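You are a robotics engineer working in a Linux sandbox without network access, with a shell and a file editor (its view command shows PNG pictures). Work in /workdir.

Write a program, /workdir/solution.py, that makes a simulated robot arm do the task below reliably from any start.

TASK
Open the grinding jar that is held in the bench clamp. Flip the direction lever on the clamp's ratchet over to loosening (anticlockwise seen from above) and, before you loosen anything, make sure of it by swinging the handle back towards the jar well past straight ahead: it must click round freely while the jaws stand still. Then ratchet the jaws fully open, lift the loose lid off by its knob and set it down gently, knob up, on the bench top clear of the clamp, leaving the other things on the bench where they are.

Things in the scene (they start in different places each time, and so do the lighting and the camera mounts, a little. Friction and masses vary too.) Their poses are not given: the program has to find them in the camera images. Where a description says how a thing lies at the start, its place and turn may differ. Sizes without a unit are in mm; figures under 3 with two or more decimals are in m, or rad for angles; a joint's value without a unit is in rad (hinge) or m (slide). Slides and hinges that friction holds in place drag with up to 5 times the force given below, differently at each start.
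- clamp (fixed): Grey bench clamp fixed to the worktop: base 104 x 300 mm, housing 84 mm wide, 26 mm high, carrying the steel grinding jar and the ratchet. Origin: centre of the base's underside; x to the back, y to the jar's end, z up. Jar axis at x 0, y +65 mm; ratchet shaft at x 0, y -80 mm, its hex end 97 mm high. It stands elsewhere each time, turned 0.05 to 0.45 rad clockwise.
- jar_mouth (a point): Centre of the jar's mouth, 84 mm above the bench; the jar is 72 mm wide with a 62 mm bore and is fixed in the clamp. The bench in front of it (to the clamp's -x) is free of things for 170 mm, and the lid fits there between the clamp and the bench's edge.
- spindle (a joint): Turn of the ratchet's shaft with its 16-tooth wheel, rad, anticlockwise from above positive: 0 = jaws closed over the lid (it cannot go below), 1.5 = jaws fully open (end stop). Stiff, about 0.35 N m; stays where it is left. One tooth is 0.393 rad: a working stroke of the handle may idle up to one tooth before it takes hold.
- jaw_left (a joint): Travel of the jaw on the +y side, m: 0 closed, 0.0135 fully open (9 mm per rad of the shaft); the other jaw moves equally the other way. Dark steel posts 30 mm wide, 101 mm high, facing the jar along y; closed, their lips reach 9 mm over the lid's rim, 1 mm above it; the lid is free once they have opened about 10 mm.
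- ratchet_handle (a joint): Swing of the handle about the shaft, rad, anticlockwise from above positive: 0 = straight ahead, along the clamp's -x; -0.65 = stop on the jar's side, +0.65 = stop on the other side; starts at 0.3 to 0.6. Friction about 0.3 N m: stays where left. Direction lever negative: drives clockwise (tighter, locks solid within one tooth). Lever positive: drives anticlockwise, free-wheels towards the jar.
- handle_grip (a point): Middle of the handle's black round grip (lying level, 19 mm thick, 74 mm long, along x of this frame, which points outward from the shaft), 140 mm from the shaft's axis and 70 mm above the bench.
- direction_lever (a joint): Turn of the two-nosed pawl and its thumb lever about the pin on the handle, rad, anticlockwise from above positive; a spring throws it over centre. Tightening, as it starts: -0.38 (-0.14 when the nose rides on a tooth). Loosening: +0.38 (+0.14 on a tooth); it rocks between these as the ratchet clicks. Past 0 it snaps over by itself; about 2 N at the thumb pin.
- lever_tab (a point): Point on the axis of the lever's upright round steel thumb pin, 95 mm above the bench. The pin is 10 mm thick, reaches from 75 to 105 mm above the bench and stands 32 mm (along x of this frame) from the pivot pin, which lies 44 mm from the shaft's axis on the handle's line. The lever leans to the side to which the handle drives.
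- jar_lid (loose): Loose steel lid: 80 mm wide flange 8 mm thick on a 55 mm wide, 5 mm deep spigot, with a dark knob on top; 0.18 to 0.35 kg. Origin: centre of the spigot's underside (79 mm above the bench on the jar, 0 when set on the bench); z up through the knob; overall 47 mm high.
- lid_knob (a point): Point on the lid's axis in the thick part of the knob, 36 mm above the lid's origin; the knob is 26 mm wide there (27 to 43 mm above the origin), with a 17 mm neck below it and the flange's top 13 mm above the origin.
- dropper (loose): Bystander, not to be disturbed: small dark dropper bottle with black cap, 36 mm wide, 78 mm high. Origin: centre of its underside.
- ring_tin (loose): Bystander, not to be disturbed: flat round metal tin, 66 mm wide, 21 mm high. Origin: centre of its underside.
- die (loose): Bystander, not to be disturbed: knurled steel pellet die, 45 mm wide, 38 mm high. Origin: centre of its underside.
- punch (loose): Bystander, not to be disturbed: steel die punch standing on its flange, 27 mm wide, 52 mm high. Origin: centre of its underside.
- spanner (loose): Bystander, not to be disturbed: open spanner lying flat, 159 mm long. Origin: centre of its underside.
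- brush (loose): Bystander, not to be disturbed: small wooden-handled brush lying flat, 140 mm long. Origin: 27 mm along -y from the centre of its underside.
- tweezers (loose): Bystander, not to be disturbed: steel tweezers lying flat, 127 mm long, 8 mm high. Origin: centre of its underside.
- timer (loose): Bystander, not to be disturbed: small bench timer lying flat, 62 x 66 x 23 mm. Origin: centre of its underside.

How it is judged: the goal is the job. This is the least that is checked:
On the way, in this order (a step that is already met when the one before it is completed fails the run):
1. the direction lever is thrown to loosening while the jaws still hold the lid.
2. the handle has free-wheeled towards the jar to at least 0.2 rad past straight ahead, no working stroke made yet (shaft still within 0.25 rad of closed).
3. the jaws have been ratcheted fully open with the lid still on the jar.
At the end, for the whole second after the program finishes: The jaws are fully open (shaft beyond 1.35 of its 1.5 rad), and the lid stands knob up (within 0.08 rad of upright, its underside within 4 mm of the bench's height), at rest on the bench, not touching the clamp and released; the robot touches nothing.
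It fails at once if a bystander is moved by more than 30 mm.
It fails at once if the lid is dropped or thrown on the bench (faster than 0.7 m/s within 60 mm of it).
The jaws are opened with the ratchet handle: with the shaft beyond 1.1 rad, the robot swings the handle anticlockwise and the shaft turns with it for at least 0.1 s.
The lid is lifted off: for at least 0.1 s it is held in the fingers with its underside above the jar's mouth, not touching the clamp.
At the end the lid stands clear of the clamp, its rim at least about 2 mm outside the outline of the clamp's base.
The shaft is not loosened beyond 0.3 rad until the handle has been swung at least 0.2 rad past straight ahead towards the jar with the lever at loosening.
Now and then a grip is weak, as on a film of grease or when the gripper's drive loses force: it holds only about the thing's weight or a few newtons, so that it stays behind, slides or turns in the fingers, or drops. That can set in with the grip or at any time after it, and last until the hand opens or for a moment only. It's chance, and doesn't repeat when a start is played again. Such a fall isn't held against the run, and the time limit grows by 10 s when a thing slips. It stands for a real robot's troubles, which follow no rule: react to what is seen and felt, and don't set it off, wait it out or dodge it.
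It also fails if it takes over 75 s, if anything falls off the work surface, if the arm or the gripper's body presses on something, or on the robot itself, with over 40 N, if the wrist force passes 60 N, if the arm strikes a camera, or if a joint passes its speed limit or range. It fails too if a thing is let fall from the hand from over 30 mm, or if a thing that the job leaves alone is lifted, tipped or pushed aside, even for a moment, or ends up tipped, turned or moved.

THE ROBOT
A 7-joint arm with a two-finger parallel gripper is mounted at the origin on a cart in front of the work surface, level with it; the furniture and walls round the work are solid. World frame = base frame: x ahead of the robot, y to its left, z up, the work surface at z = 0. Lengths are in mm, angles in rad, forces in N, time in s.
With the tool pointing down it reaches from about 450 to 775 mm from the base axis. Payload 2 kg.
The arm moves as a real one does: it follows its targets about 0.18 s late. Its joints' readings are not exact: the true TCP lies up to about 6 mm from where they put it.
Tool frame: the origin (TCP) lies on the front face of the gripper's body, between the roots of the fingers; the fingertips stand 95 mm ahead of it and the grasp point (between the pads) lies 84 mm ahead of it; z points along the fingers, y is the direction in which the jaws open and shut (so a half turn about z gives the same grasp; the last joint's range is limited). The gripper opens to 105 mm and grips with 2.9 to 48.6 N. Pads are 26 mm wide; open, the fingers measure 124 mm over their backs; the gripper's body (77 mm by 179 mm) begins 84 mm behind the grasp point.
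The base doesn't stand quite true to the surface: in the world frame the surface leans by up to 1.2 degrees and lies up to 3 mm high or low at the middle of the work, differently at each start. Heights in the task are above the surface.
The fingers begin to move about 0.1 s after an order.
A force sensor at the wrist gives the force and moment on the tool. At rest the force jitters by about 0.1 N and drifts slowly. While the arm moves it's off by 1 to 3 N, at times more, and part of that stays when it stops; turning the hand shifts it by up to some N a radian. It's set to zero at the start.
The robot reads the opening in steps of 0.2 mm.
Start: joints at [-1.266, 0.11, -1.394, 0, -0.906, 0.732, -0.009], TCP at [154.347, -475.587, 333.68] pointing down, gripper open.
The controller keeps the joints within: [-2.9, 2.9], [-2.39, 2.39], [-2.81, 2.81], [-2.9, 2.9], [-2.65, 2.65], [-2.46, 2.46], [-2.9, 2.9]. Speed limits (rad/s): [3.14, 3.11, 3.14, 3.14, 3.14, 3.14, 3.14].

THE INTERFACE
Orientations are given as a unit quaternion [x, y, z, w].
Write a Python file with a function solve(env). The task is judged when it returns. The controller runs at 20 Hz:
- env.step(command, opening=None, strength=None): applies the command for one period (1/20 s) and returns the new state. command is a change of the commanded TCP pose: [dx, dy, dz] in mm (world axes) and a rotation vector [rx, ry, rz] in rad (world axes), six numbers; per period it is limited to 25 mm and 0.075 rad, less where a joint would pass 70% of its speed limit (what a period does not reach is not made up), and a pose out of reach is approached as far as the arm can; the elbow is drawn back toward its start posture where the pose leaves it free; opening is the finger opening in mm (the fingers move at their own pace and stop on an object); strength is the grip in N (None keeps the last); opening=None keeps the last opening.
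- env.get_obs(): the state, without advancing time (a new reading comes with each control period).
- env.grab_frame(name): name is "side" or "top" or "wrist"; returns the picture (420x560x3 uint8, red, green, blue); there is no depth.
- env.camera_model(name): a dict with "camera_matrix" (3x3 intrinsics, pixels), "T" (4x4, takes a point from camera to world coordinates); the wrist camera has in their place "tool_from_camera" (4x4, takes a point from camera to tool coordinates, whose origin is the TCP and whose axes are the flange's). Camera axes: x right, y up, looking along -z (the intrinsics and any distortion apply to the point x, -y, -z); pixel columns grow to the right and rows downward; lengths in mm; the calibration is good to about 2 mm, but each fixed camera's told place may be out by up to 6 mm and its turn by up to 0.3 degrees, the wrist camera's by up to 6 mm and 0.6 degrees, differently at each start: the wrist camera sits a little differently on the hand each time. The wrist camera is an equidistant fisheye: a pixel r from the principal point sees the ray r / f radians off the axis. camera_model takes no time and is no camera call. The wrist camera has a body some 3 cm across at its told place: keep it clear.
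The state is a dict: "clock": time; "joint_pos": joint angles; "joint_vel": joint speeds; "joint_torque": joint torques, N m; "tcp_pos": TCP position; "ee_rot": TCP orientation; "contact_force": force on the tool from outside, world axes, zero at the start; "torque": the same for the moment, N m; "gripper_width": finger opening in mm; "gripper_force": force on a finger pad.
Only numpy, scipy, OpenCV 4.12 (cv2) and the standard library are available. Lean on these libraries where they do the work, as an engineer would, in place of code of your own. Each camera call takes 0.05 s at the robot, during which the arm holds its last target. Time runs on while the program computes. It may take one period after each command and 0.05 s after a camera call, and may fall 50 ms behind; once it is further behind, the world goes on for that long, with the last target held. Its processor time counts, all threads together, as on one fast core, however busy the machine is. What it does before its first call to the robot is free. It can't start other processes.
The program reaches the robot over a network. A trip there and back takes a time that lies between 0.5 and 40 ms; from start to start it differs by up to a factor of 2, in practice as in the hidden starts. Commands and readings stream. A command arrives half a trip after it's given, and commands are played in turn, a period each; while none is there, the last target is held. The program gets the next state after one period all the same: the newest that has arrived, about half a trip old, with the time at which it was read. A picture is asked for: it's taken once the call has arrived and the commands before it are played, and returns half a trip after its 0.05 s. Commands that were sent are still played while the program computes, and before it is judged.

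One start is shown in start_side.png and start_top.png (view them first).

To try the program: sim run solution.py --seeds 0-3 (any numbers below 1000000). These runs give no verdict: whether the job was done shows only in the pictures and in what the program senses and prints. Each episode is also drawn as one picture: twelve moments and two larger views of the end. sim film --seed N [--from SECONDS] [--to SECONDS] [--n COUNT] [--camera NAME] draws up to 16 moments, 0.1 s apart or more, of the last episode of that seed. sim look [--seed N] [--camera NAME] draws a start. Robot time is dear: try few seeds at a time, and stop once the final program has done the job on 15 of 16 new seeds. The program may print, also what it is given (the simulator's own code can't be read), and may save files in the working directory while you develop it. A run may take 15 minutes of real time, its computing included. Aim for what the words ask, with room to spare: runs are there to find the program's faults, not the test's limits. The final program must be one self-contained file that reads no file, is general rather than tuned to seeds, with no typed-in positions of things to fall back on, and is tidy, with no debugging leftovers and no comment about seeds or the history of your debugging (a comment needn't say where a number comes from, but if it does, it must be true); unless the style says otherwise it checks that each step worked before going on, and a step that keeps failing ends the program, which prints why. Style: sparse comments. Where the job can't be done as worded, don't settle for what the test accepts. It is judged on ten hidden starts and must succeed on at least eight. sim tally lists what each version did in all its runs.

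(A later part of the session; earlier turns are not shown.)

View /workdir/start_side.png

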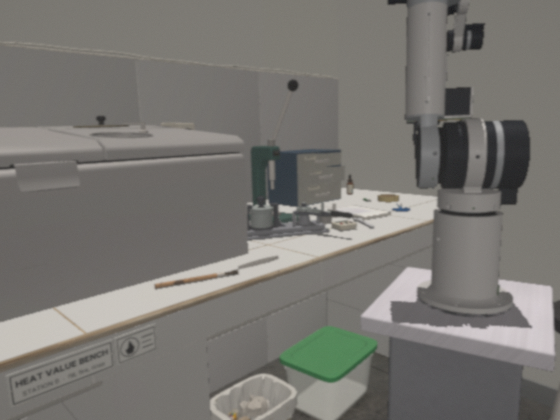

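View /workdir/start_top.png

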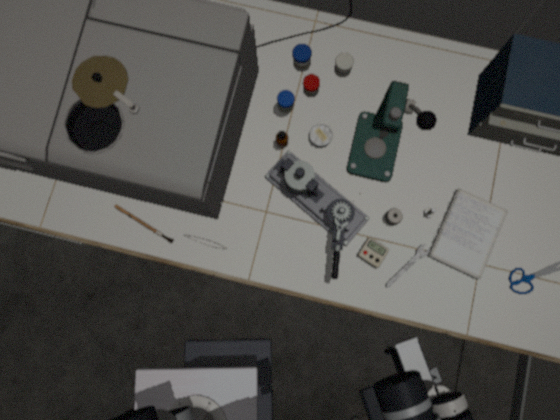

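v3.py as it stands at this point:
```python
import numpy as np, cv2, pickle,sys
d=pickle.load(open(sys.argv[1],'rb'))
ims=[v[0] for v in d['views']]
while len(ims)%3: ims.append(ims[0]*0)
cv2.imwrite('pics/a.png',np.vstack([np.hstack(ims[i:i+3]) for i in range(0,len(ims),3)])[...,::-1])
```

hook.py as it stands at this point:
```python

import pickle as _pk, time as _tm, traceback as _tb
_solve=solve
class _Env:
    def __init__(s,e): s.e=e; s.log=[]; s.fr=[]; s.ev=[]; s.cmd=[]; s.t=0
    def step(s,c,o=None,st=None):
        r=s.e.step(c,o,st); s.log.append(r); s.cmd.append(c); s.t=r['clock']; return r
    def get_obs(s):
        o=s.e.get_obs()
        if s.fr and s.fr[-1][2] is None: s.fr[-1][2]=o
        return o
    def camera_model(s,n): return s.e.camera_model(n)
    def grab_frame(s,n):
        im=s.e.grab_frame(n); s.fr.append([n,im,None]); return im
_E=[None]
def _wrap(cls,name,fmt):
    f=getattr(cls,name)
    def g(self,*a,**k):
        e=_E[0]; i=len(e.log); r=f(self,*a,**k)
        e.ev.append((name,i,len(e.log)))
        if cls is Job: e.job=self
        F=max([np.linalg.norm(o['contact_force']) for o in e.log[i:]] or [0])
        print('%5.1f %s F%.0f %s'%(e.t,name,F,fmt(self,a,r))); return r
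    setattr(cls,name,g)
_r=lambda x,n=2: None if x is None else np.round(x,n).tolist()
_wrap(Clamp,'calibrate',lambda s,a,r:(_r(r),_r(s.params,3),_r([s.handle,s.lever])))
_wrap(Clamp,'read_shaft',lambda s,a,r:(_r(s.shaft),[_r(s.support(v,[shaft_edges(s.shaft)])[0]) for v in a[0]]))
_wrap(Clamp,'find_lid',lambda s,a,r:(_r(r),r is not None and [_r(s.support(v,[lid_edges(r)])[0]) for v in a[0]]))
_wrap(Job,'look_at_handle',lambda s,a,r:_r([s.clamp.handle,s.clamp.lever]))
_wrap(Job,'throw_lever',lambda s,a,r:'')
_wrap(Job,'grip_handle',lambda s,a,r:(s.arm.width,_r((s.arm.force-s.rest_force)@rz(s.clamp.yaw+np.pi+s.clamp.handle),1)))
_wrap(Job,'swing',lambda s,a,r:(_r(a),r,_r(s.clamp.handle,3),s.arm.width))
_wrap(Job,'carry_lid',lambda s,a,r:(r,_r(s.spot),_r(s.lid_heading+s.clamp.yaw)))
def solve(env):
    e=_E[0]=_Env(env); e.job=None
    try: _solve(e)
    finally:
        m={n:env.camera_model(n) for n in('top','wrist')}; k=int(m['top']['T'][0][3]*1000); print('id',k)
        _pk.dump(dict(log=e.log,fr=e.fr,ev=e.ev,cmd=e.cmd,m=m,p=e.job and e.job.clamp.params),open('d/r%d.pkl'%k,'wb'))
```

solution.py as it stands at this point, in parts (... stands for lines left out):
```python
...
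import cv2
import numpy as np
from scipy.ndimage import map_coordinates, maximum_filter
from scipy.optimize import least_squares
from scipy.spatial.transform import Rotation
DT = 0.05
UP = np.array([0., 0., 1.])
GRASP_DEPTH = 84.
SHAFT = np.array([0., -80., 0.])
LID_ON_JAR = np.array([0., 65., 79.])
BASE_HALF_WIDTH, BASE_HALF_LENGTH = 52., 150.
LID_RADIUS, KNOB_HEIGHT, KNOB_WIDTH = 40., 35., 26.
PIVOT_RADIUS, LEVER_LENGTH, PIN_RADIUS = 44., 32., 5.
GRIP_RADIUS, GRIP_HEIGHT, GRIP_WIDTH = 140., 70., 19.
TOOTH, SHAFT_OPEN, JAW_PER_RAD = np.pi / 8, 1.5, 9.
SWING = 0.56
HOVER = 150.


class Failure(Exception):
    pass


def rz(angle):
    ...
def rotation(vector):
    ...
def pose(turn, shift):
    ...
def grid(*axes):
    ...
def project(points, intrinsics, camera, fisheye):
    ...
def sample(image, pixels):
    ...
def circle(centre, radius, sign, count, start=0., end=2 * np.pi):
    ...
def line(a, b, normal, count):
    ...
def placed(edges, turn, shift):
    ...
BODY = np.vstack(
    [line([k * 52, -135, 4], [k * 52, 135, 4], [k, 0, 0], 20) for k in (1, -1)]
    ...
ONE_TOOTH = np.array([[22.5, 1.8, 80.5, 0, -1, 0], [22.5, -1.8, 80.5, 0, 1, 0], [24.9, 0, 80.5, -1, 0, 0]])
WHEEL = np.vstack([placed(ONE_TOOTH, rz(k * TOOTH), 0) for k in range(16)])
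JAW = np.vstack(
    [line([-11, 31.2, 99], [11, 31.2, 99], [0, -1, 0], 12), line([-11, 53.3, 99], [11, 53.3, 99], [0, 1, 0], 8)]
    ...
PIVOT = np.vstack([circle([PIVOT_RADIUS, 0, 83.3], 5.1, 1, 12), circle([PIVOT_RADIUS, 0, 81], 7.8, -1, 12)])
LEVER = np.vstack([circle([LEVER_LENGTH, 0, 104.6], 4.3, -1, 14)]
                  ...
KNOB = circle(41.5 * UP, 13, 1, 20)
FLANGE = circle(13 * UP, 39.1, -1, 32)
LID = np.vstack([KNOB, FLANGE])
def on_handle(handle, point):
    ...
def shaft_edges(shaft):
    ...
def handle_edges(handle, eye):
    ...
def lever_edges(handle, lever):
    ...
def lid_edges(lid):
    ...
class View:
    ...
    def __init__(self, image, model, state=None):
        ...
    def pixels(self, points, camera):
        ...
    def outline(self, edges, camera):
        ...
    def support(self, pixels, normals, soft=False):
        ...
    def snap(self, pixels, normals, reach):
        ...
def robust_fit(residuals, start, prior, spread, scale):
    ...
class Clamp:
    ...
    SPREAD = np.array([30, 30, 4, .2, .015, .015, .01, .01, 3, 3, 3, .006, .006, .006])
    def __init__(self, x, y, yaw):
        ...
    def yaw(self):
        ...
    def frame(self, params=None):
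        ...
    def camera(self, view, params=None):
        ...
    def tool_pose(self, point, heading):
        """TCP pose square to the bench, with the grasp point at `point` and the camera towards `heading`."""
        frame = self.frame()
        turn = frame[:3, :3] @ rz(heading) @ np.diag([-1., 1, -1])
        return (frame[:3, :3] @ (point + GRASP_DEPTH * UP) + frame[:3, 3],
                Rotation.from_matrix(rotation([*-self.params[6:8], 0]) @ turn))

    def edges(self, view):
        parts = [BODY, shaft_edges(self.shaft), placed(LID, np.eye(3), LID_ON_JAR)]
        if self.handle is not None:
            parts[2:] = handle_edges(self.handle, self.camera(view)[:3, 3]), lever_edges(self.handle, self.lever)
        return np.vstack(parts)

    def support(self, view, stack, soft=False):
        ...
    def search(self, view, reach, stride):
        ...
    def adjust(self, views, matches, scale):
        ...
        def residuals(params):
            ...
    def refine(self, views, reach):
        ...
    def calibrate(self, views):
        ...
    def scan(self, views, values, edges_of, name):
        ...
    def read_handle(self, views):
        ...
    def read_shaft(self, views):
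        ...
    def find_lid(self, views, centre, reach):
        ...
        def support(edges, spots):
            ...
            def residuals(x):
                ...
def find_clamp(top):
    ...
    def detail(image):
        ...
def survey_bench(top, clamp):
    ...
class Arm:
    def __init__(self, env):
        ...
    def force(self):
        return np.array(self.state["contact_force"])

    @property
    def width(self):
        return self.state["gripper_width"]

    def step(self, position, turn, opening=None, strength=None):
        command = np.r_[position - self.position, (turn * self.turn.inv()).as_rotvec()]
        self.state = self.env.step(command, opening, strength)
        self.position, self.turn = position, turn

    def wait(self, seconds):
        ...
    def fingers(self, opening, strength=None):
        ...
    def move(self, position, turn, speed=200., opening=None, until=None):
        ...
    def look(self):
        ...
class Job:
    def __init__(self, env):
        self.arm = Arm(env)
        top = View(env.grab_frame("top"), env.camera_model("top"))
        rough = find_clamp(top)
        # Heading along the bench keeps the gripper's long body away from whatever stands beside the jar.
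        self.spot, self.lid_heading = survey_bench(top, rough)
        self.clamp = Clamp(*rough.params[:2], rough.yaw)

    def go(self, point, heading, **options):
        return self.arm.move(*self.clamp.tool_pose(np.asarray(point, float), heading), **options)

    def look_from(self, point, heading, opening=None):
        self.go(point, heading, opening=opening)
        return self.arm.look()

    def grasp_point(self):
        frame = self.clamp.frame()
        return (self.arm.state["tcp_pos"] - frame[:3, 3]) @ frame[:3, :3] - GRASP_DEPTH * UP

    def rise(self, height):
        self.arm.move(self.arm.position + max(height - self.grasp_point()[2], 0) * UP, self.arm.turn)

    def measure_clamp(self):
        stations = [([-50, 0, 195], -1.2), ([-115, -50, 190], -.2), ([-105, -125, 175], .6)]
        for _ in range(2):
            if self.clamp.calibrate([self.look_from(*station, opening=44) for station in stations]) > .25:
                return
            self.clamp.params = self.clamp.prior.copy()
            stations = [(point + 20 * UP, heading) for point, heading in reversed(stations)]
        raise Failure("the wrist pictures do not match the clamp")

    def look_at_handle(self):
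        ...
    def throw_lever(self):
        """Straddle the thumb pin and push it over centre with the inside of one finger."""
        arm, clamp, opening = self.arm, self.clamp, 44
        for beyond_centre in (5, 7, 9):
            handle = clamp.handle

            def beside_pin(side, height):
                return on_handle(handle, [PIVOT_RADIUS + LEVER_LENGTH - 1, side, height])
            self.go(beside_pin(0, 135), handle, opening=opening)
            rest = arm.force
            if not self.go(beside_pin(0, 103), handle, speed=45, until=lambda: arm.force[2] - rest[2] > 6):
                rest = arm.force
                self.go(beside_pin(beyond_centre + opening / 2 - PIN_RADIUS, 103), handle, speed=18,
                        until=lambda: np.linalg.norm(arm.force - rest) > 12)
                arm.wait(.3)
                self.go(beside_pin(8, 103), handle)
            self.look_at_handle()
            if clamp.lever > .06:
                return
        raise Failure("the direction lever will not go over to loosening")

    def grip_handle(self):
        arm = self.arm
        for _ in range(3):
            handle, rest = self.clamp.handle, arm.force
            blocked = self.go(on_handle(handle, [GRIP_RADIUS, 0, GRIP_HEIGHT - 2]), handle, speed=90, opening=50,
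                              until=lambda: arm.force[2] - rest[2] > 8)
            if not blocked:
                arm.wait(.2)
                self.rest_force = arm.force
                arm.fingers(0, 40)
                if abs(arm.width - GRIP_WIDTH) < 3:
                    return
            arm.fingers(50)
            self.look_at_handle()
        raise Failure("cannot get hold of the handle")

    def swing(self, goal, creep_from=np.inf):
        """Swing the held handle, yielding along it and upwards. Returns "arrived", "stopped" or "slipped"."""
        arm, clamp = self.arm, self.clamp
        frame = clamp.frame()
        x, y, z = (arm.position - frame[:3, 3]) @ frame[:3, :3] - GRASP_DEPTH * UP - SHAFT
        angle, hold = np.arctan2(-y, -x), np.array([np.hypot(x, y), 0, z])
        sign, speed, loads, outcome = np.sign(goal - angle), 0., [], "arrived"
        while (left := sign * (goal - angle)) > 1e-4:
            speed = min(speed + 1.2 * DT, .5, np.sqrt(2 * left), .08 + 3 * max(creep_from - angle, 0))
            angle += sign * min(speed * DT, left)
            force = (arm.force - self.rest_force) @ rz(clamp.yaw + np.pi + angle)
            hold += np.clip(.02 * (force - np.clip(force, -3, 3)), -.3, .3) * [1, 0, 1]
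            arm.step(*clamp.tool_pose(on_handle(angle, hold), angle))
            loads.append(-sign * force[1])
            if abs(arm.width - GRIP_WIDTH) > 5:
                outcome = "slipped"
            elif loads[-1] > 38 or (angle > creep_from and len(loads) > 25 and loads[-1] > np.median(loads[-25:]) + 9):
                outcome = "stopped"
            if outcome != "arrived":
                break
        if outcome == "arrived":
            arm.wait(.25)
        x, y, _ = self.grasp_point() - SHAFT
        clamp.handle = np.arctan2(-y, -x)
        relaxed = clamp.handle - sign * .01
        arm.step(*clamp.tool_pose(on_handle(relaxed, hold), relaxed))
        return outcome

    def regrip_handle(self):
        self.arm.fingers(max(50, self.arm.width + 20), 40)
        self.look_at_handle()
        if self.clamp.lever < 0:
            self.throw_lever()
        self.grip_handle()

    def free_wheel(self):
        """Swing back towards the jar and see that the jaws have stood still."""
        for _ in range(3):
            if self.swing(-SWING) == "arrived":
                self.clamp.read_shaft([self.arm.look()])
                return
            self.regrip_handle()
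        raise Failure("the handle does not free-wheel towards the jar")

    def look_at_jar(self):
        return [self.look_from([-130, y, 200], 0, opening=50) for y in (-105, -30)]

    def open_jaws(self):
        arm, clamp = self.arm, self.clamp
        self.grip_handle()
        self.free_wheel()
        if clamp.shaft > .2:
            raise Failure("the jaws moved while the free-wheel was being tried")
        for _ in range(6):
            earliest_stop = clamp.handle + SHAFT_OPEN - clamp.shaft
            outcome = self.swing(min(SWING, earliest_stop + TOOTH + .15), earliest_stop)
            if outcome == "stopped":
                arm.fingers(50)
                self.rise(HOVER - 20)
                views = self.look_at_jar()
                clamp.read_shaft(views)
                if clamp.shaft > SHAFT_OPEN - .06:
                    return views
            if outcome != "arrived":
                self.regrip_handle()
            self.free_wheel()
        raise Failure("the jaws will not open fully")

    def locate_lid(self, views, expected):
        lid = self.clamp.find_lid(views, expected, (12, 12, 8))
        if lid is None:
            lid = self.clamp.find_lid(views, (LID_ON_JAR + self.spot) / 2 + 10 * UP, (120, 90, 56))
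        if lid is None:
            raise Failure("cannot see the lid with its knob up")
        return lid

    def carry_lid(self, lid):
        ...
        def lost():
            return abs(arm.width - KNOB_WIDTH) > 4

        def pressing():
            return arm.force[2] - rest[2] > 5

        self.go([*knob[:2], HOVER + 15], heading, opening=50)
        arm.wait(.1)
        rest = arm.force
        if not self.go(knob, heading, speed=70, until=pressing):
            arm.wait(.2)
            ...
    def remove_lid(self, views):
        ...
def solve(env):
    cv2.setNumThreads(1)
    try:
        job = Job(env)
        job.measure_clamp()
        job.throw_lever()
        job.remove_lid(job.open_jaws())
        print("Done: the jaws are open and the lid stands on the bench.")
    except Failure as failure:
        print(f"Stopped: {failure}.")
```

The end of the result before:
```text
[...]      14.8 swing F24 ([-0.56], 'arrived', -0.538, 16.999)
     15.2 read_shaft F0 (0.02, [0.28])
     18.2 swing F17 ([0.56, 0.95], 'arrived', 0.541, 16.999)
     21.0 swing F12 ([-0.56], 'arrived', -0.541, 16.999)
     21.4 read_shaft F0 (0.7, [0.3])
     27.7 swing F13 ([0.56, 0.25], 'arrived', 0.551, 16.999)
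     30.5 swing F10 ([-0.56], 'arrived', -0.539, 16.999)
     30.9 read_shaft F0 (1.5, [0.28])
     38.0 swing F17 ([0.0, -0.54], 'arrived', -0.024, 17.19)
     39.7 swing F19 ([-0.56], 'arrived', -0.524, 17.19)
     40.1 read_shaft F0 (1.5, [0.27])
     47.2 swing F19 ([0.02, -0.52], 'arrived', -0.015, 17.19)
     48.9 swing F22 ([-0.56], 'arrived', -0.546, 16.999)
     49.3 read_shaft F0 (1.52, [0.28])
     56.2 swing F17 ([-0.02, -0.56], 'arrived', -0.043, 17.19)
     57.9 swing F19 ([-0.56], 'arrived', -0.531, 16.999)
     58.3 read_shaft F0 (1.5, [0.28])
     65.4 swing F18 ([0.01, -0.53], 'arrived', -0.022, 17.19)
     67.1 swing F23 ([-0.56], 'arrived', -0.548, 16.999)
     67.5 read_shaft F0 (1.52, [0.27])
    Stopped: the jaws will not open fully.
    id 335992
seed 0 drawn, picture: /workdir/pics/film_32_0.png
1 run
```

```bash
cd /workdir; cat > pl.py <<'E'
from solution import *
import pickle,sys
d=pickle.load(open(f'd/r{sys.argv[1]}.pkl','rb'));c=Clamp(0,0,0);c.params=d['p'];F=c.frame()
L=d['log'];t=np.array([o['clock'] for o in L]);P=(np.array([o['tcp_pos'] for o in L])-F[:3,3])@F[:3,:3]-SHAFT-84*UP
C=(L[0]['tcp_pos']+np.cumsum(np.array(d['cmd'])[:,:3],0)-F[:3,3])@F[:3,:3]-SHAFT-84*UP
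a=np.arctan2(-P[:,1],-P[:,0]);ac=np.arctan2(-C[:,1],-C[:,0]);f=np.array([o['contact_force']@rz(c.yaw+np.pi+x) for o,x in zip(L,a)])
tz=np.array([o['torque'][2] for o in L])
t0,t1=map(float,sys.argv[2:4]) if len(sys.argv)>2 else (0,t[-1])
def panel(ys,lo,hi,st,name,H=260):
    im=np.full((H,1800,3),255,'u1');X=lambda v:((np.array(v)-t0)/(t1-t0)*1800).astype(int);Y=lambda v:((hi-np.array(v))/(hi-lo)*H).astype(int)
    for g in np.arange(lo,hi,st): cv2.line(im,(0,int(Y(g))),(1800,int(Y(g))),(210,)*3);cv2.putText(im,'%.3g'%round(g,3),(0,int(Y(g))),0,.4,0)
    for g in range(int(t0),int(t1)+1,2): cv2.line(im,(int(X(g)),0),(int(X(g)),H),(210,)*3);cv2.putText(im,str(g),(int(X(g)),H-3),0,.4,0)
    for y,col in zip(ys,[(0,0,255),(0,150,0),(255,0,0),(0,0,0)]): cv2.polylines(im,[np.c_[X(t),Y(y)]],False,col,1,16)
    cv2.putText(im,name,(60,15),0,.5,0);return im
cv2.imwrite('pics/a.png',np.vstack([panel([a,ac],-.8,.8,.2,'angle'),panel([*f.T,tz/.14],-30,30,5,'Fr(red) Ft(green) Fz(blue) Tz/r',420),panel([np.hypot(P[:,0],P[:,1]),P[:,2]],20,200,20,'r z'),panel([[o['gripper_width'] for o in L],[o['gripper_force'] for o in L]],0,60,10,'w, gf')]))
ims=[x[1] for x in d['fr'][1:13]]
while len(ims)%3: ims.append(ims[0]*0)
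cv2.imwrite('pics/b.png',np.vstack([np.hstack(ims[i:i+3])[:330] for i in range(0,len(ims),3)])[...,::-1])
E
python3 pl.py 335992 5 50
```

View /workdir/pics/a.png

View /workdir/pics/b.png

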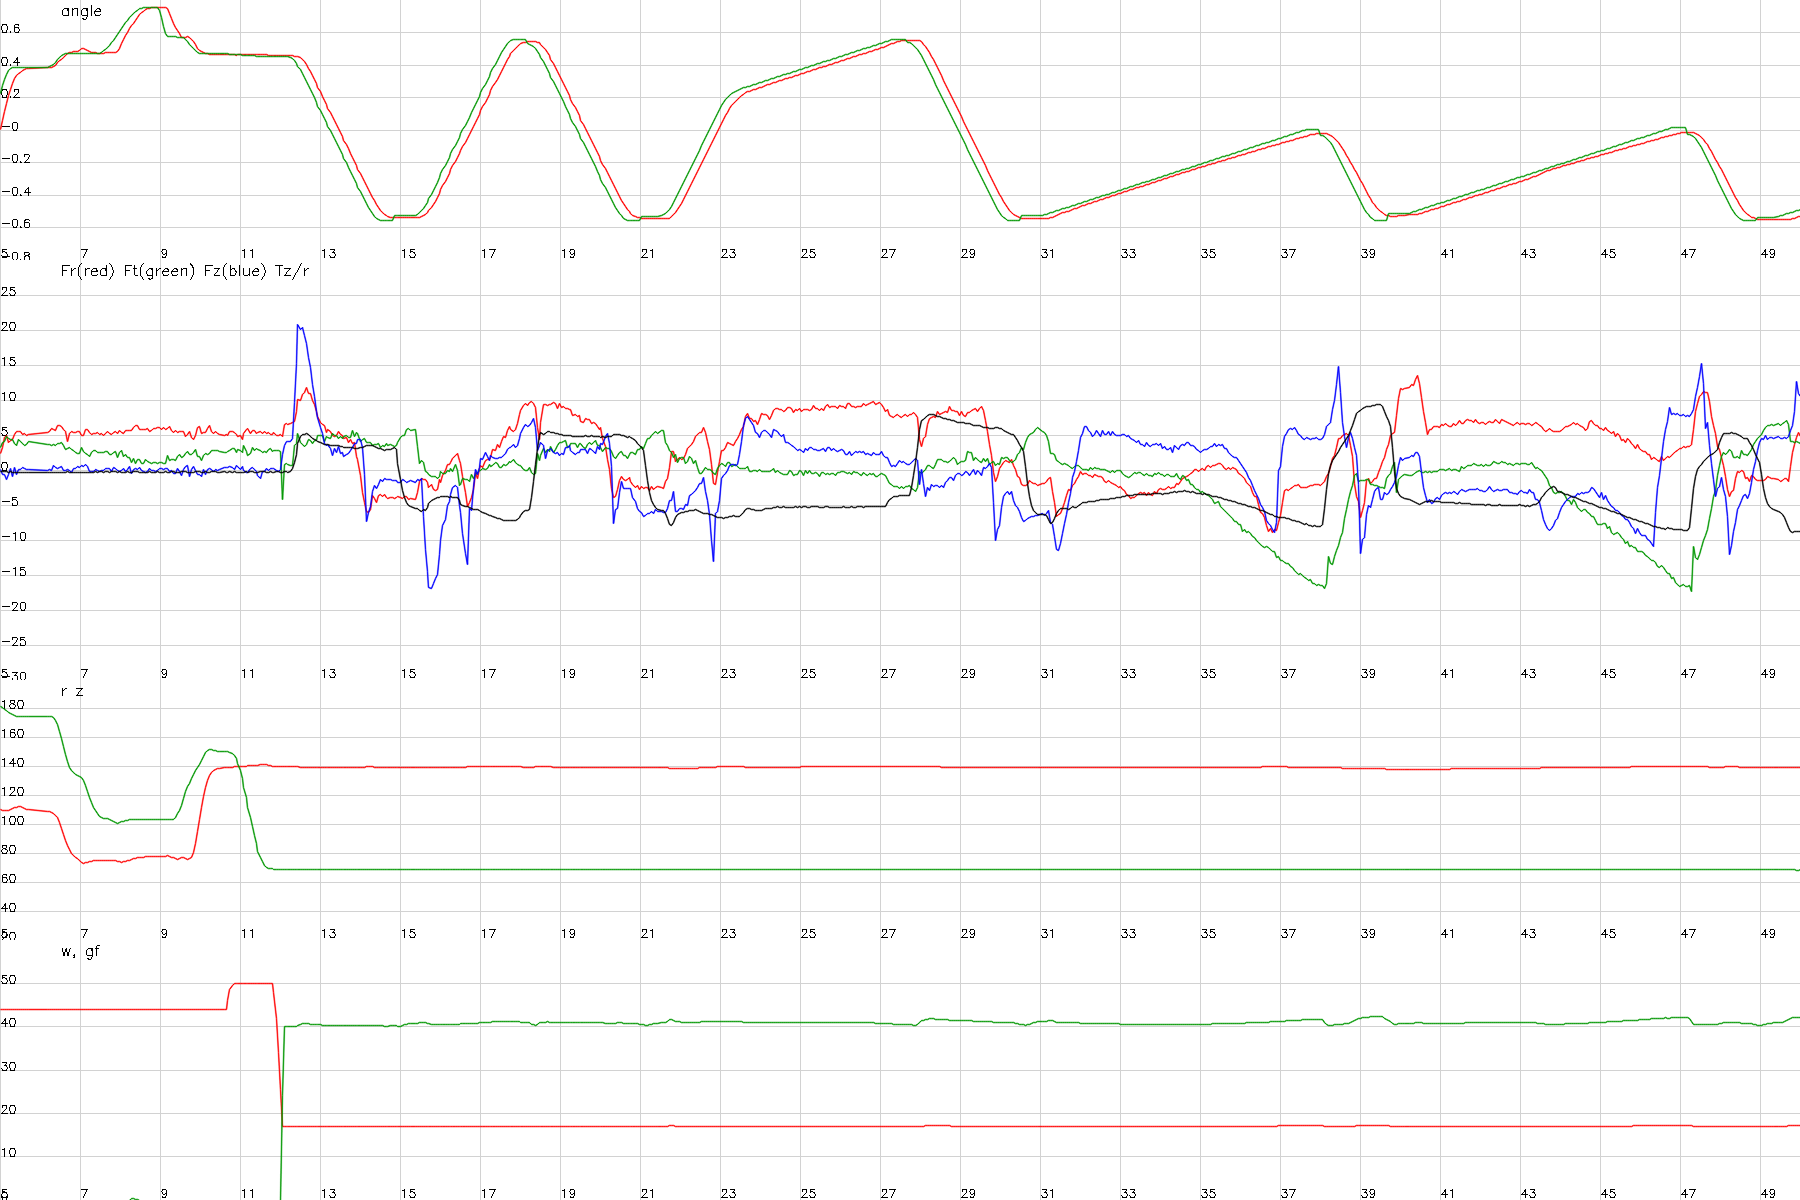

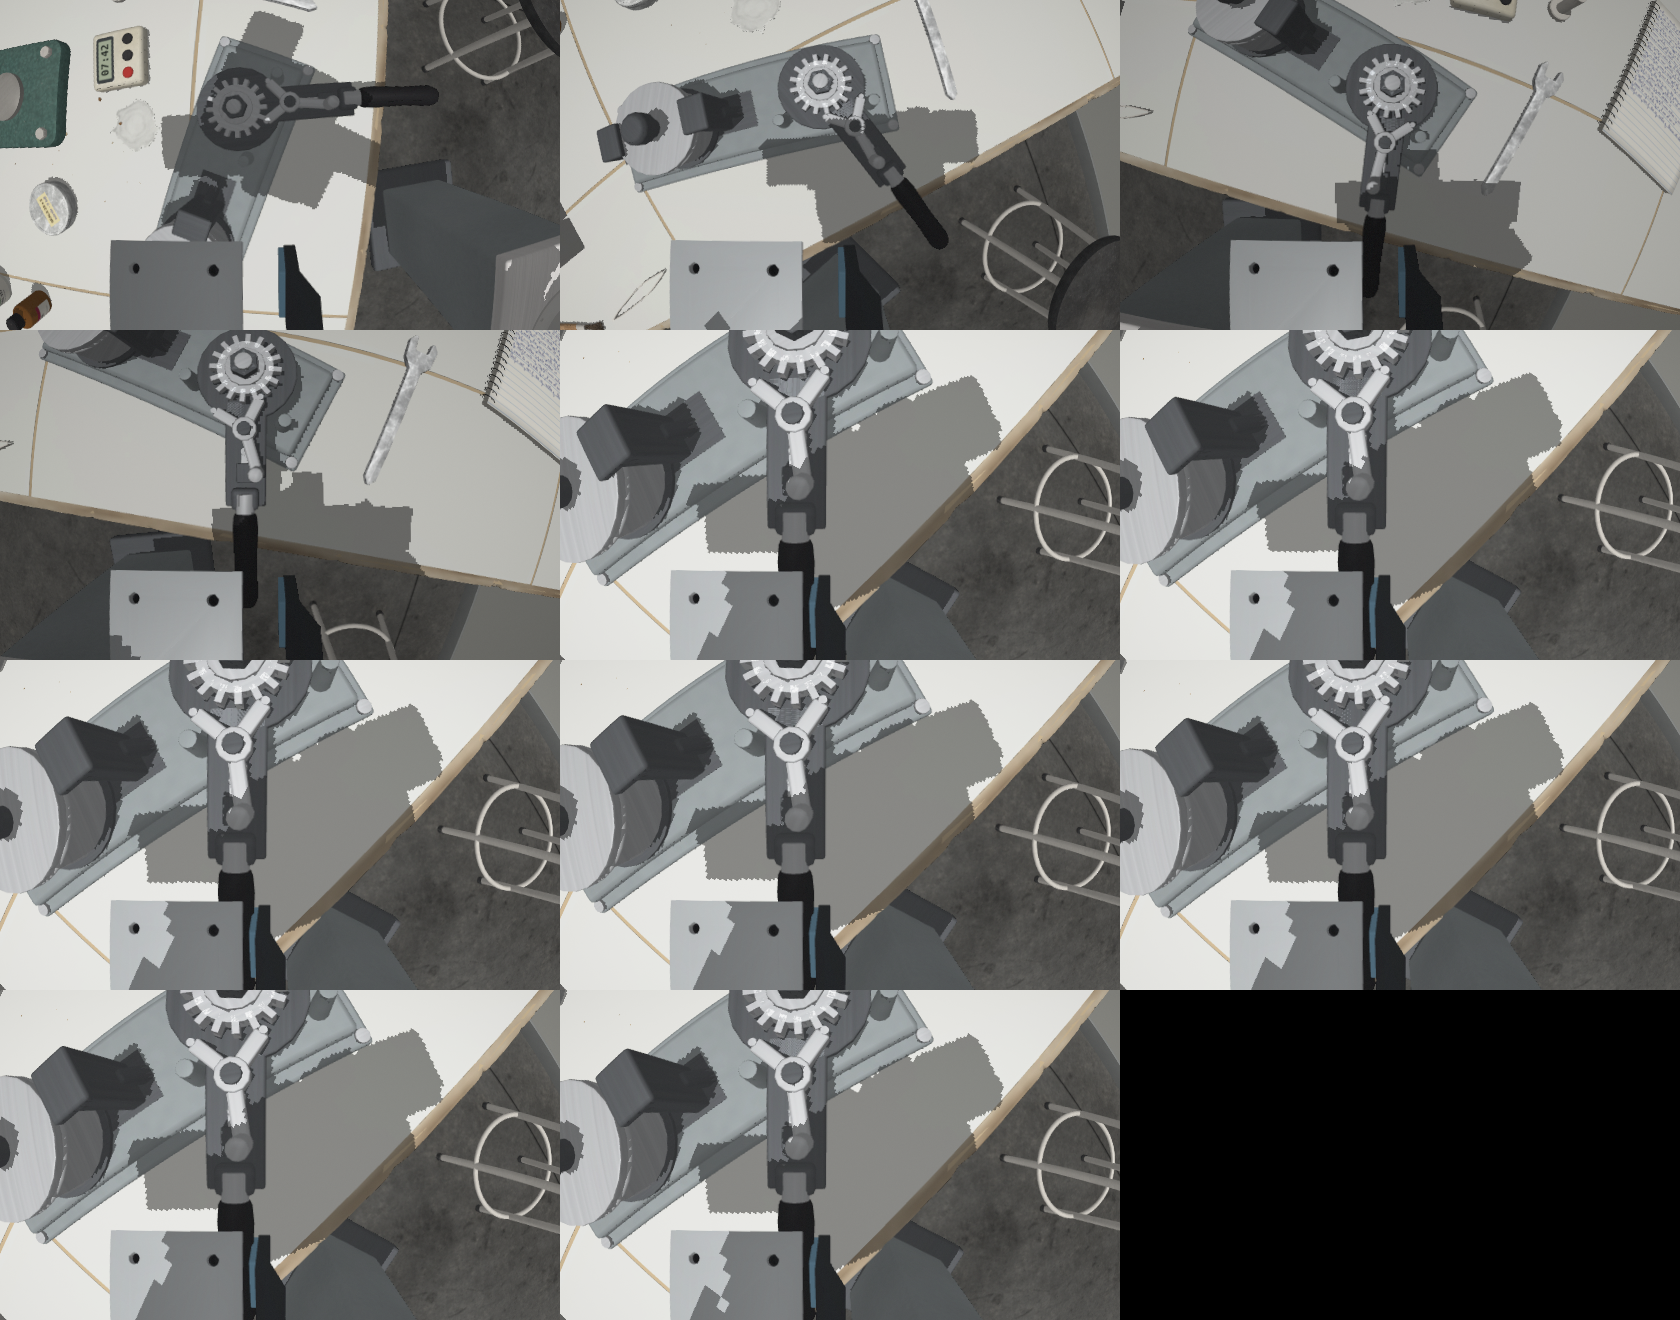

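```bash
cd /workdir; python3 - <<'E'
s=open('solution.py').read()
a=s.index('    def swing(');b=s.index('    def regrip_handle')
s=s[:a]+'''    def swing(self, goal, earliest_stop=np.inf):
        """Swing the held handle, yielding along it and upwards. Returns "arrived", "stopped" or "slipped"."""
        arm, clamp = self.arm, self.clamp
        x, y, z = clamp.grasp_point(arm.position) - SHAFT
        angle, hold = np.arctan2(-y, -x), np.array([np.hypot(x, y), 0, z])
        sign, speed, load, outcome = np.sign(goal - angle), 0., 0., "arrived"
        while outcome == "arrived" and (left := sign * (goal - angle)) > 1e-4:
            speed = min(speed + DT, .5, np.sqrt(2 * left), .2 + 3 * max(earliest_stop - angle, 0))
            angle += sign * min(speed * DT, left)
            force = (arm.force - self.rest_force) @ rz(clamp.yaw + np.pi + angle)
            hold += np.clip(.015 * (force - np.clip(force, -3, 3)), -.3, .3) * [1, 0, 1]
            arm.step(*clamp.tool_pose(on_handle(angle, hold), angle))
            load += .4 * (-sign * (force[1] + 1000 * arm.state["torque"][2] / hold[0]) - load)
            if sign > 0 and angle < earliest_stop:
                self.working_load = max(self.working_load, load)
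            if not arm.holds(GRIP_WIDTH):
                outcome = "slipped"
            elif load > (min(self.working_load + 4, 36) if sign > 0 else 22) or np.linalg.norm(force) > 45:
                outcome = "stopped"
        arm.wait(.25)
        clamp.handle = angle
        return outcome

'''+s[b:]
a=s.index('    def free_wheel(');b=s.index('    def locate_lid')
s=s[:a]+'''    def free_wheel(self, goal):
        for _ in range(3):
            if self.swing(goal) == "arrived":
                if goal < -.4:  # only from here does the camera see a jaw
                    self.clamp.read_shaft([self.arm.look()])
                return
            self.regrip_handle()
        raise Failure("the handle does not free-wheel towards the jar")

    def look_at_jar(self):
        nearer_first = sorted((-105, -30), key=lambda y: abs(y - self.clamp.grasp_point(self.arm.position)[1]))
        return [self.look_from([-130, y, 200], 0) for y in nearer_first]

    def try_free_wheel(self):
        self.grip_handle()
        self.free_wheel(-SWING)
        if self.clamp.shaft > .2:
            raise Failure("the jaws moved while the free-wheel was being tried")

    def open_jaws(self):
        """Ratchet until the jaws are seen fully open; returns the pictures that show it."""
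        arm, clamp = self.arm, self.clamp
        for _ in range(6):
            earliest_stop = clamp.handle + SHAFT_OPEN - clamp.shaft
            outcome = self.swing(SWING, earliest_stop)
            if outcome == "slipped":
                self.regrip_handle()
            elif clamp.handle > earliest_stop:
                self.swing(clamp.handle - .06)  # unload the springy end stop before letting go
                arm.fingers(OPENING)
                self.rise(HOVER - 20)
                views = self.look_at_jar()
                clamp.read_shaft(views)
                if clamp.shaft > SHAFT_OPEN - .05:
                    return views
                self.regrip_handle()
            self.free_wheel(max(-SWING, SWING - (SHAFT_OPEN - clamp.shaft) - TOOTH - .25))
        raise Failure("the jaws will not open fully")

'''+s[b:]
s=s.replace('''    def grasp_point(self):
        frame = self.clamp.frame()
        return (self.arm.state["tcp_pos"] - frame[:3, 3]) @ frame[:3, :3] - GRASP_DEPTH * UP

    def rise(self, height):
        self.arm.move(self.arm.position + max(height - self.grasp_point()[2], 0) * UP, self.arm.turn)
''','''    def rise(self, height):
        arm = self.arm
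        arm.move(arm.position + max(height - self.clamp.grasp_point(arm.position)[2], 0) * UP, arm.turn)
''')
s=s.replace('''    def edges(self, view):''','''    def grasp_point(self, tcp):
        frame = self.frame()
        return (tcp - frame[:3, 3]) @ frame[:3, :3] - GRASP_DEPTH * UP

    def edges(self, view):''')
s=s.replace('''    def step(self, position''','''    def holds(self, thickness):
        return -5 < self.width - thickness < 3  # the pads give a little

    def step(self, position''')
s=s.replace("abs(arm.width - GRIP_WIDTH) < 3","arm.holds(GRIP_WIDTH)").replace("abs(arm.width - KNOB_WIDTH) > 4","not arm.holds(KNOB_WIDTH)")
s=s.replace("SWING = 0.56\nHOVER = 150.","SWING = 0.6\nHOVER = 150.\nOPENING, STRENGTH = 50., 40.")
s=s.replace("opening=50","opening=OPENING").replace("fingers(50)","fingers(OPENING)").replace("fingers(0, 40)","fingers(0, STRENGTH)").replace("fingers(max(50, self.arm.width + 20), 40)","fingers(max(OPENING, self.arm.width + 20))")
s=s.replace("opening=44","opening=OPENING").replace("arm, clamp, opening = self.arm, self.clamp, 44","arm, clamp = self.arm, self.clamp").replace("handle, opening=opening)","handle, opening=OPENING)").replace("+ opening / 2","+ OPENING / 2")
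s=s.replace("        job.remove_lid(","        job.try_free_wheel()\n        job.remove_lid(")
s=s.replace("rough.yaw)\n","rough.yaw)\n        self.rest_force, self.working_load = np.zeros(3), 0.\n")
s=s.replace("""(min(self.working_load + 4, 36)""","""(min(self.working_load + 4, 36)""")
open('solution.py','w').write(s)
h=open('hook.py').read().replace("s.arm.width))\n_wrap(Job,'carry","s.arm.width,_r(s.working_load)))\n_wrap(Job,'carry");open('hook.py','w').write(h)
E
cat solution.py hook.py > dev.py; sim run dev.py --seeds 4;sim run dev.py --seeds 1
```

```text
seed 4: ran (17.57 s, 0.7 s of it while the program computed)
  peaks (forces smoothed over 0.04 s; joint_speed as a share of its limit): {'wrist_N': 28.17, 'joint_speed': 0.47}
  printed:
      6.2 calibrate F0 (0.64, [557.624, -256.577, -2.176, -0.955, 0.012, 0.017, 0.006, -0.006, 1.518, -2.726, 0.494, 0.003, -0.002, 0.003], [0.56, -0.16])
     11.2 look_at_handle F3 [0.55, 0.12]
     11.2 throw_lever F3 
     12.8 grip_handle F6 (16.999, [1.3, 1.2, 2.2])
     15.8 swing F29 ([-0.6], 'arrived', -0.6, 16.999, 0.0)
     16.2 read_shaft F0 (0.33, [0.18])
    Stopped: the jaws moved while the free-wheel was being tried.
    id 353714
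seed 4 drawn, picture: /workdir/pics/film_33_4.png
1 run
seed 1: ran (38.83 s, 0.7 s of it while the program computed)
  peaks (forces smoothed over 0.04 s; joint_speed as a share of its limit): {'wrist_N': 28.27, 'joint_speed': 0.46}
  printed:
      6.0 calibrate F0 (0.63, [500.019, -229.142, 1.704, -0.068, 0.003, 0.005, -0.006, -0.018, 4.212, 0.772, -0.933, 0.005, -0.005, 0.002], [0.46, -0.16])
     11.0 look_at_handle F6 [0.46, 0.3]
     11.0 throw_lever F6 
     12.7 grip_handle F13 (16.999, [-1.1, -4.8, 7.9])
     15.4 swing F21 ([-0.6], 'arrived', -0.6, 17.19, 0.0)
     15.8 read_shaft F0 (0.06, [0.18])
     19.0 swing F27 ([0.6, 0.84], 'arrived', 0.6, 17.19, 11.88)
     22.1 swing F17 ([-0.6], 'arrived', -0.6, 16.999, 11.88)
     22.4 read_shaft F0 (0.76, [0.18])
     26.9 swing F18 ([0.6, 0.14], 'arrived', 0.6, 17.19, 11.88)
     27.6 swing F13 ([0.54], 'arrived', 0.54, 16.999, 11.88)
     30.8 read_shaft F0 (1.1, [0.55, 0.66])
     32.6 look_at_handle F6 [0.57, 0.34]
     34.3 grip_handle F20 (16.999, [-4.3, -9.2, 12.2])
     37.0 swing F25 ([-0.45], 'arrived', -0.448, 16.999, 11.88)
    Stopped: cannot make out the wheel and jaws.
    id 358219
seed 1 drawn, picture: /workdir/pics/film_34_1.png
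1 run
```

```bash
cd /workdir; cat > ov.py <<'E'
from solution import *
import pickle,sys
out=[]
for k,i,sh in [a.split(',') for a in sys.argv[1:]]:
    d=pickle.load(open(f'd/r{k}.pkl','rb'));c=Clamp(0,0,0);c.params=d['p'];c.shaft=float(sh)
    f=d['fr'][int(i)];v=View(f[1],d['m']['wrist'],f[2])
    im=cv2.resize(f[1][:260,:420],None,fx=2.2,fy=2.2,interpolation=cv2.INTER_CUBIC)
    for p in v.outline(c.edges(v),c.camera(v))[0]: cv2.circle(im,tuple(np.round((p+.5)*2.2-.5).astype(int)),1,(255,0,0),-1)
    out.append(im)
cv2.imwrite('pics/b.png',np.vstack([np.hstack(out[i:i+2]) for i in range(0,len(out),2)])[...,::-1])
E
python3 pl.py 358219 5 39; python3 ov.py 353714,5,0 358219,5,0 358219,7,1.5 358219,8,1.5 358219,10,1.5 358219,2,0
```

View /workdir/pics/b.png

View /workdir/pics/a.png

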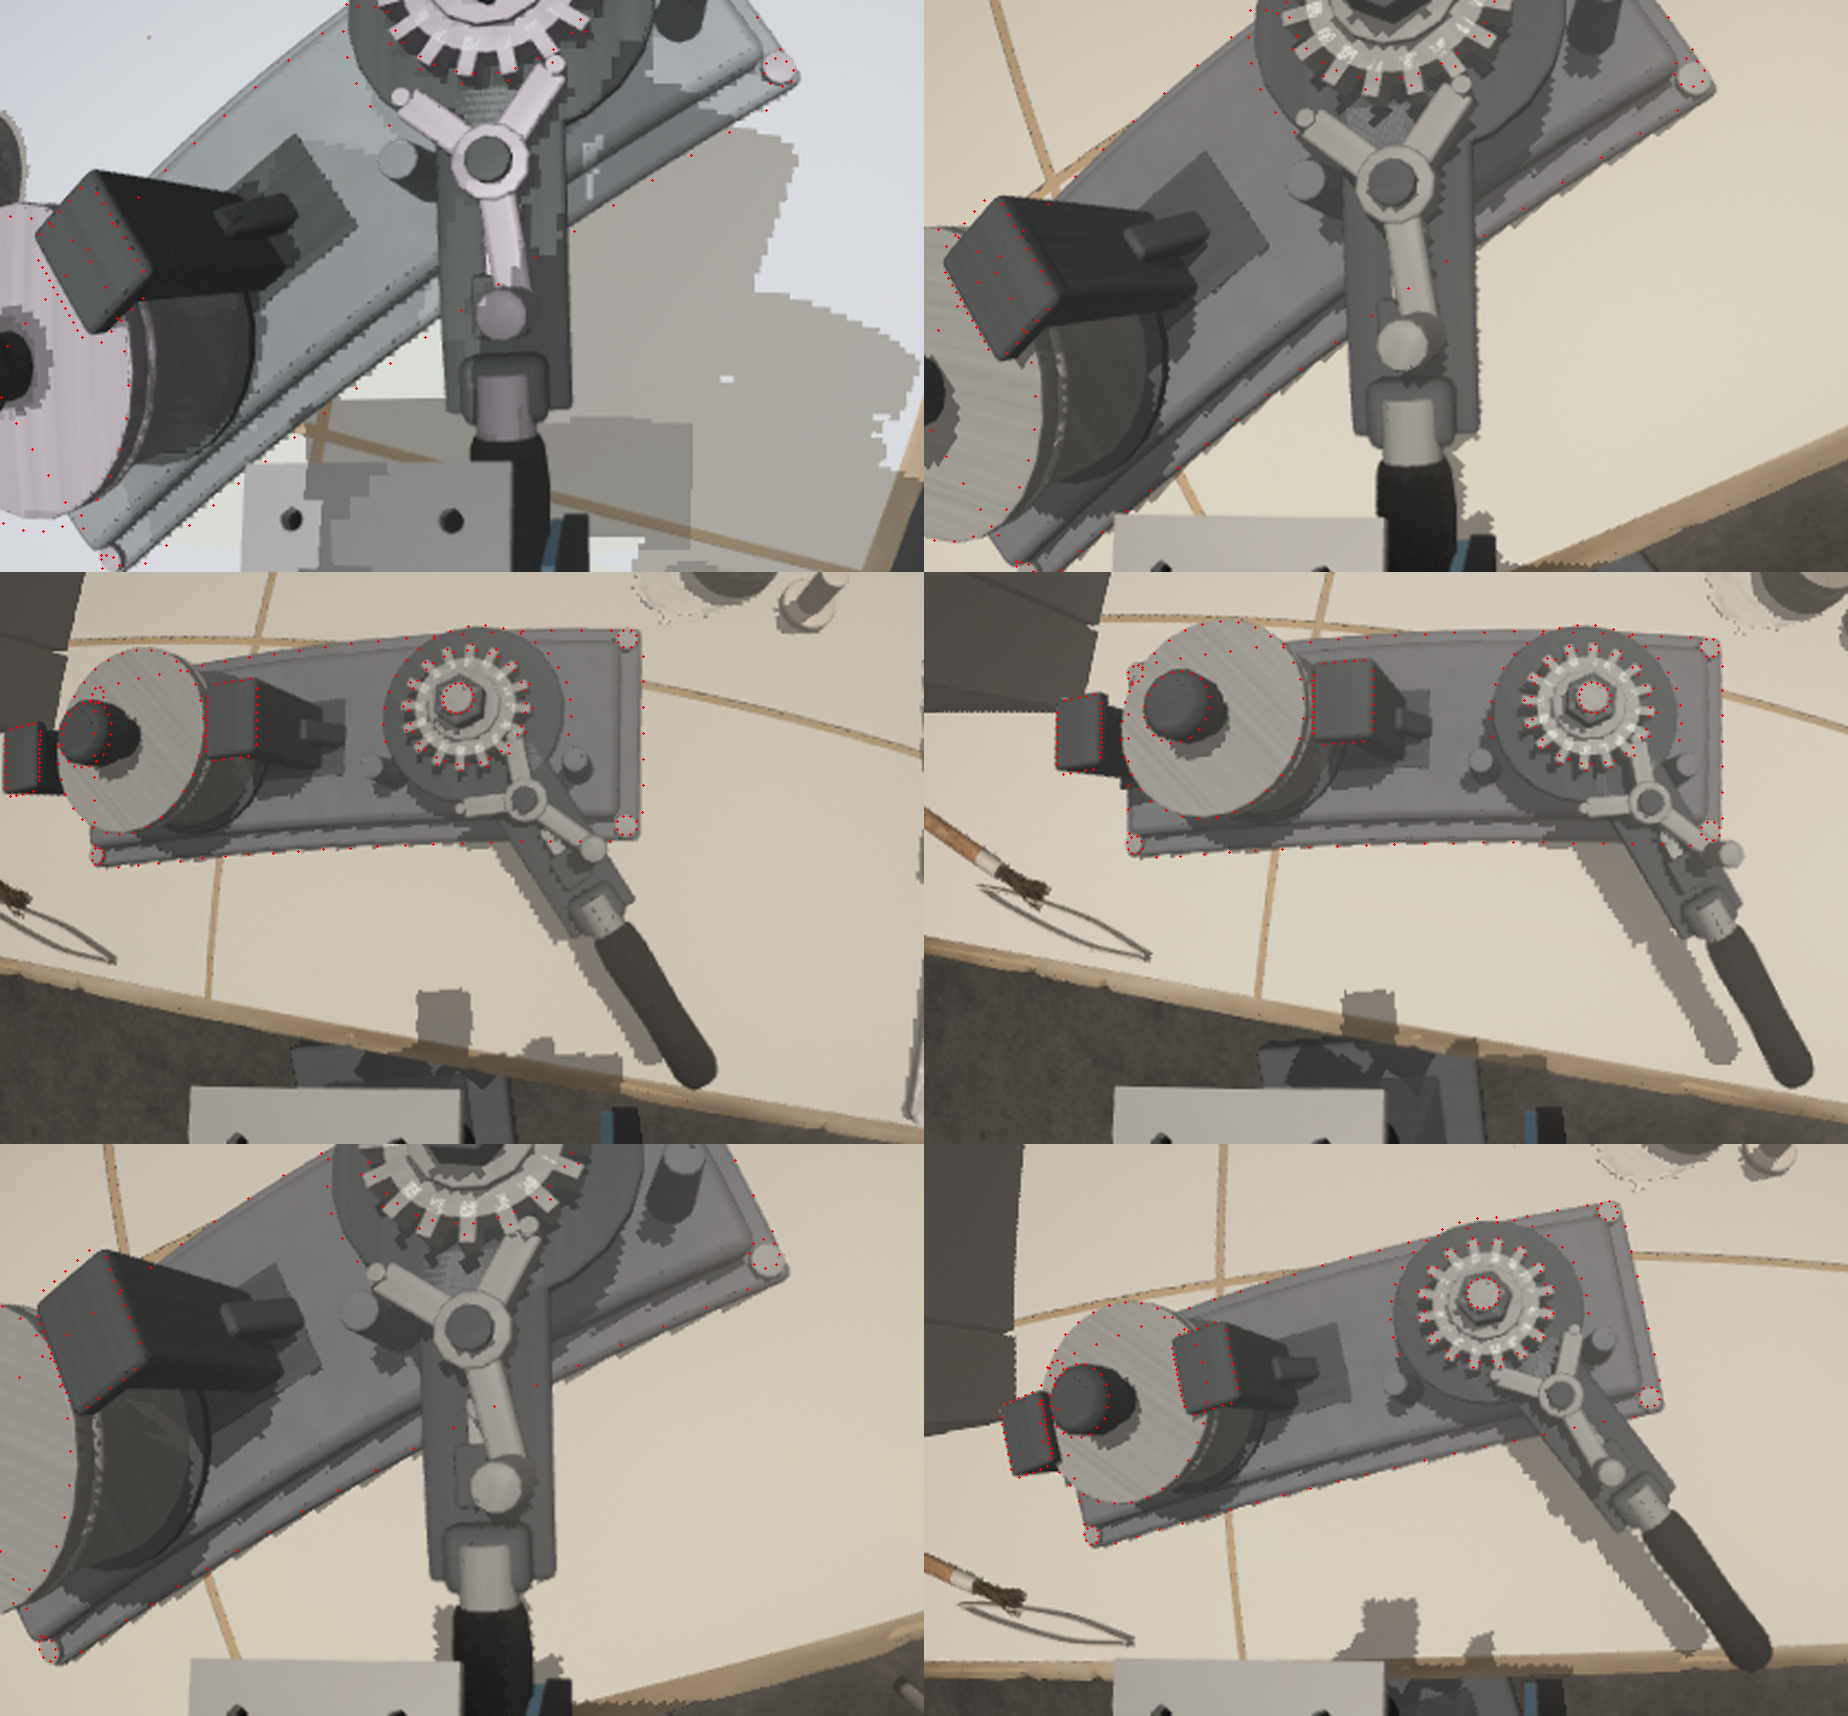

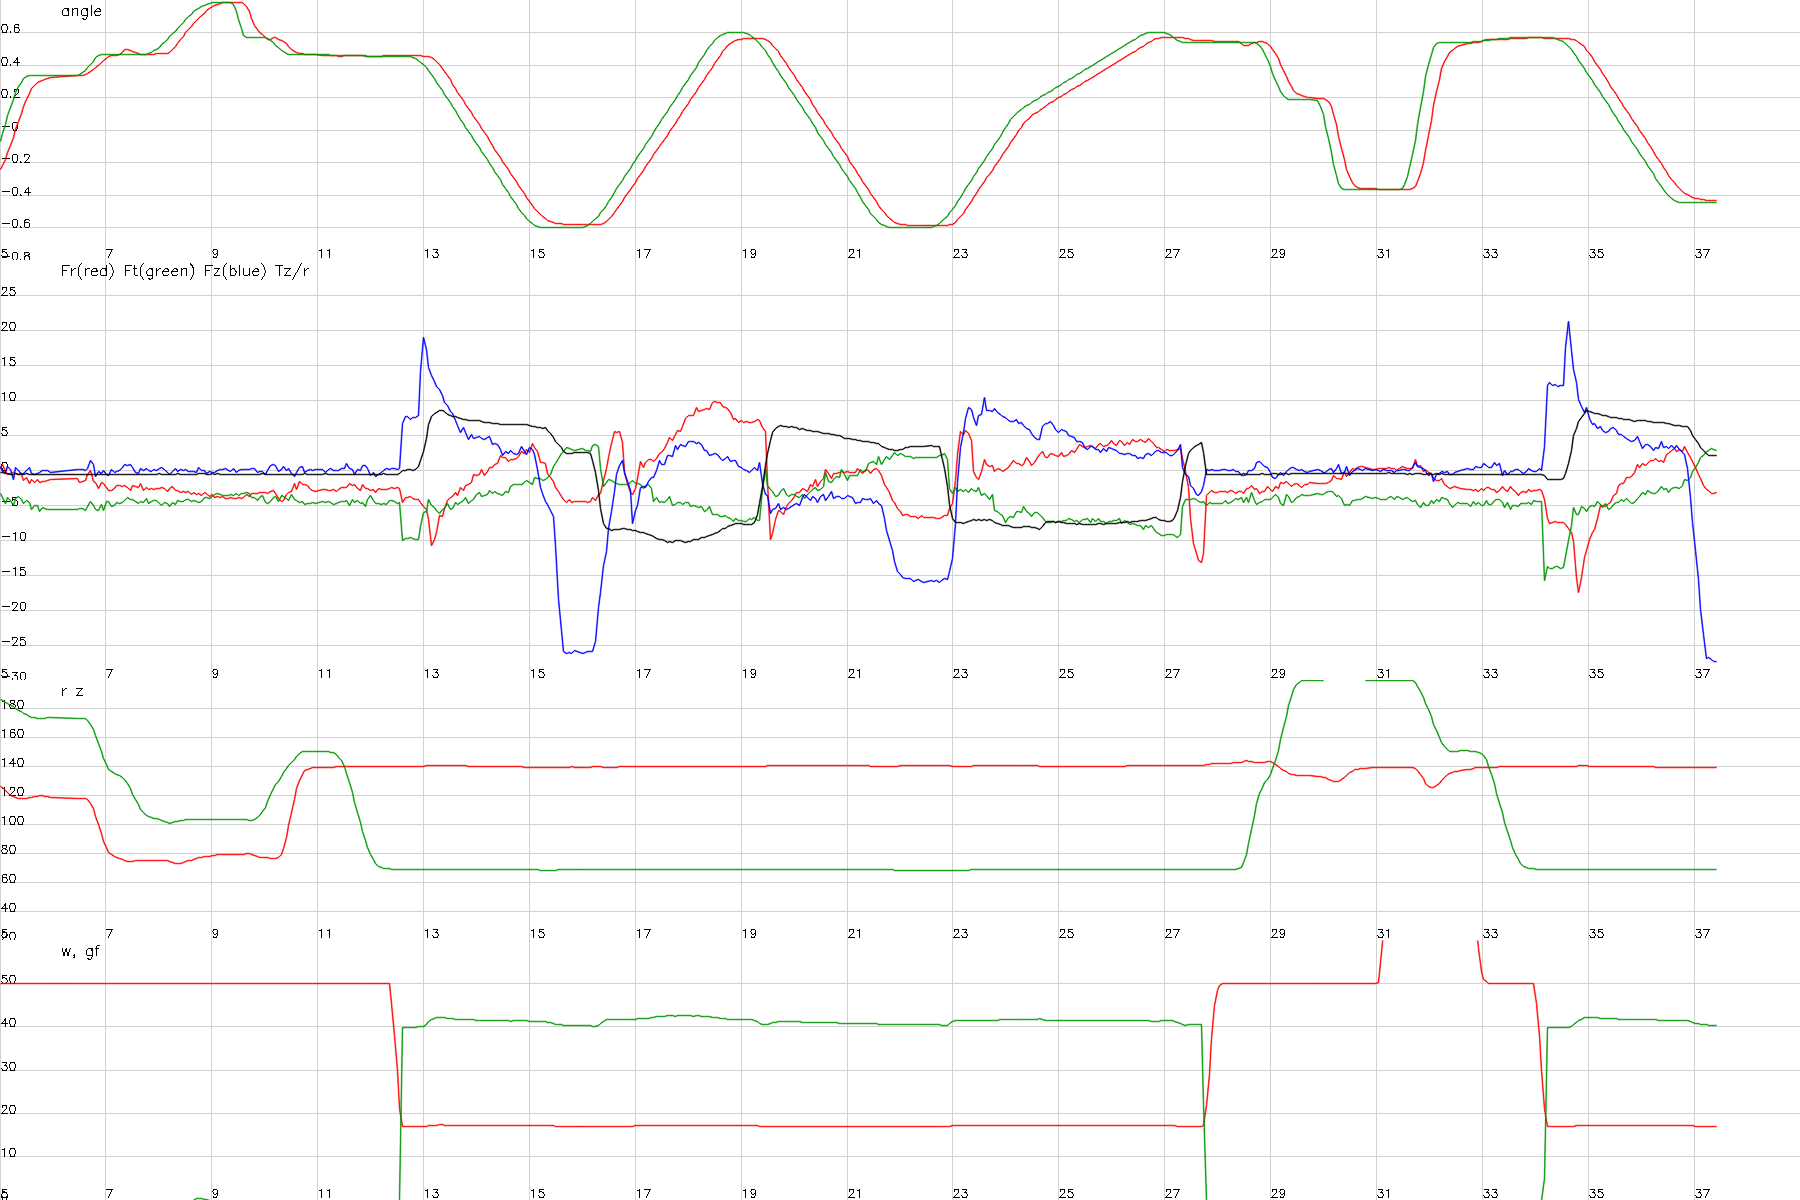

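```bash
cd /workdir; python3 - <<'E'
from solution import *
import pickle
d=pickle.load(open('d/r358219.pkl','rb'));c=Clamp(0,0,0);c.params=d['p']
V={i:View(f[1],d['m']['wrist'],f[2]) for i,f in enumerate(d['fr']) if i}
def tri(obs,z=None):
    f=lambda p:np.concatenate([V[i].pixels(p,c.camera(V[i]))-((np.array(q)+.5)/2.2-.5) for i,q in obs]+[[0 if z is None else 5*(p[2]-z)]])
    r=least_squares(f,[0,-50,50.]);print(r.x.round(1),r.fun.round(1))
tri([(7,(373,197)),(8,(556,189)),(5,(384,181)),(2,(472,248)),(10,(360,166))])
tri([(7,(578,189)),(8,(764,191)),(2,(681,196))])
tri([(5,(282,152)),(10,(275,119)),(2,(415,178))],26)
tri([(5,(344,245)),(10,(321,223)),(2,(428,254))],26)
E
```

```text
[-21.3 -38.4  62.4] [ 0.7  0.9  0.8  2.  -1.  -0.  -0.5 -2.6  0.2  0.5  0. ]
[ -19.9 -121.6   60.6] [ 0.1 -0.4  0.2  1.5 -0.6 -1.   0. ]
[ 16.2 -13.5  26. ] [-0.3 -0.8  0.3 -0.2 -0.6  1.4 -0. ]
[-19.1 -12.9  26. ] [-0.3 -0.1 -0.1 -0.8  0.2  1.5 -0. ]
```

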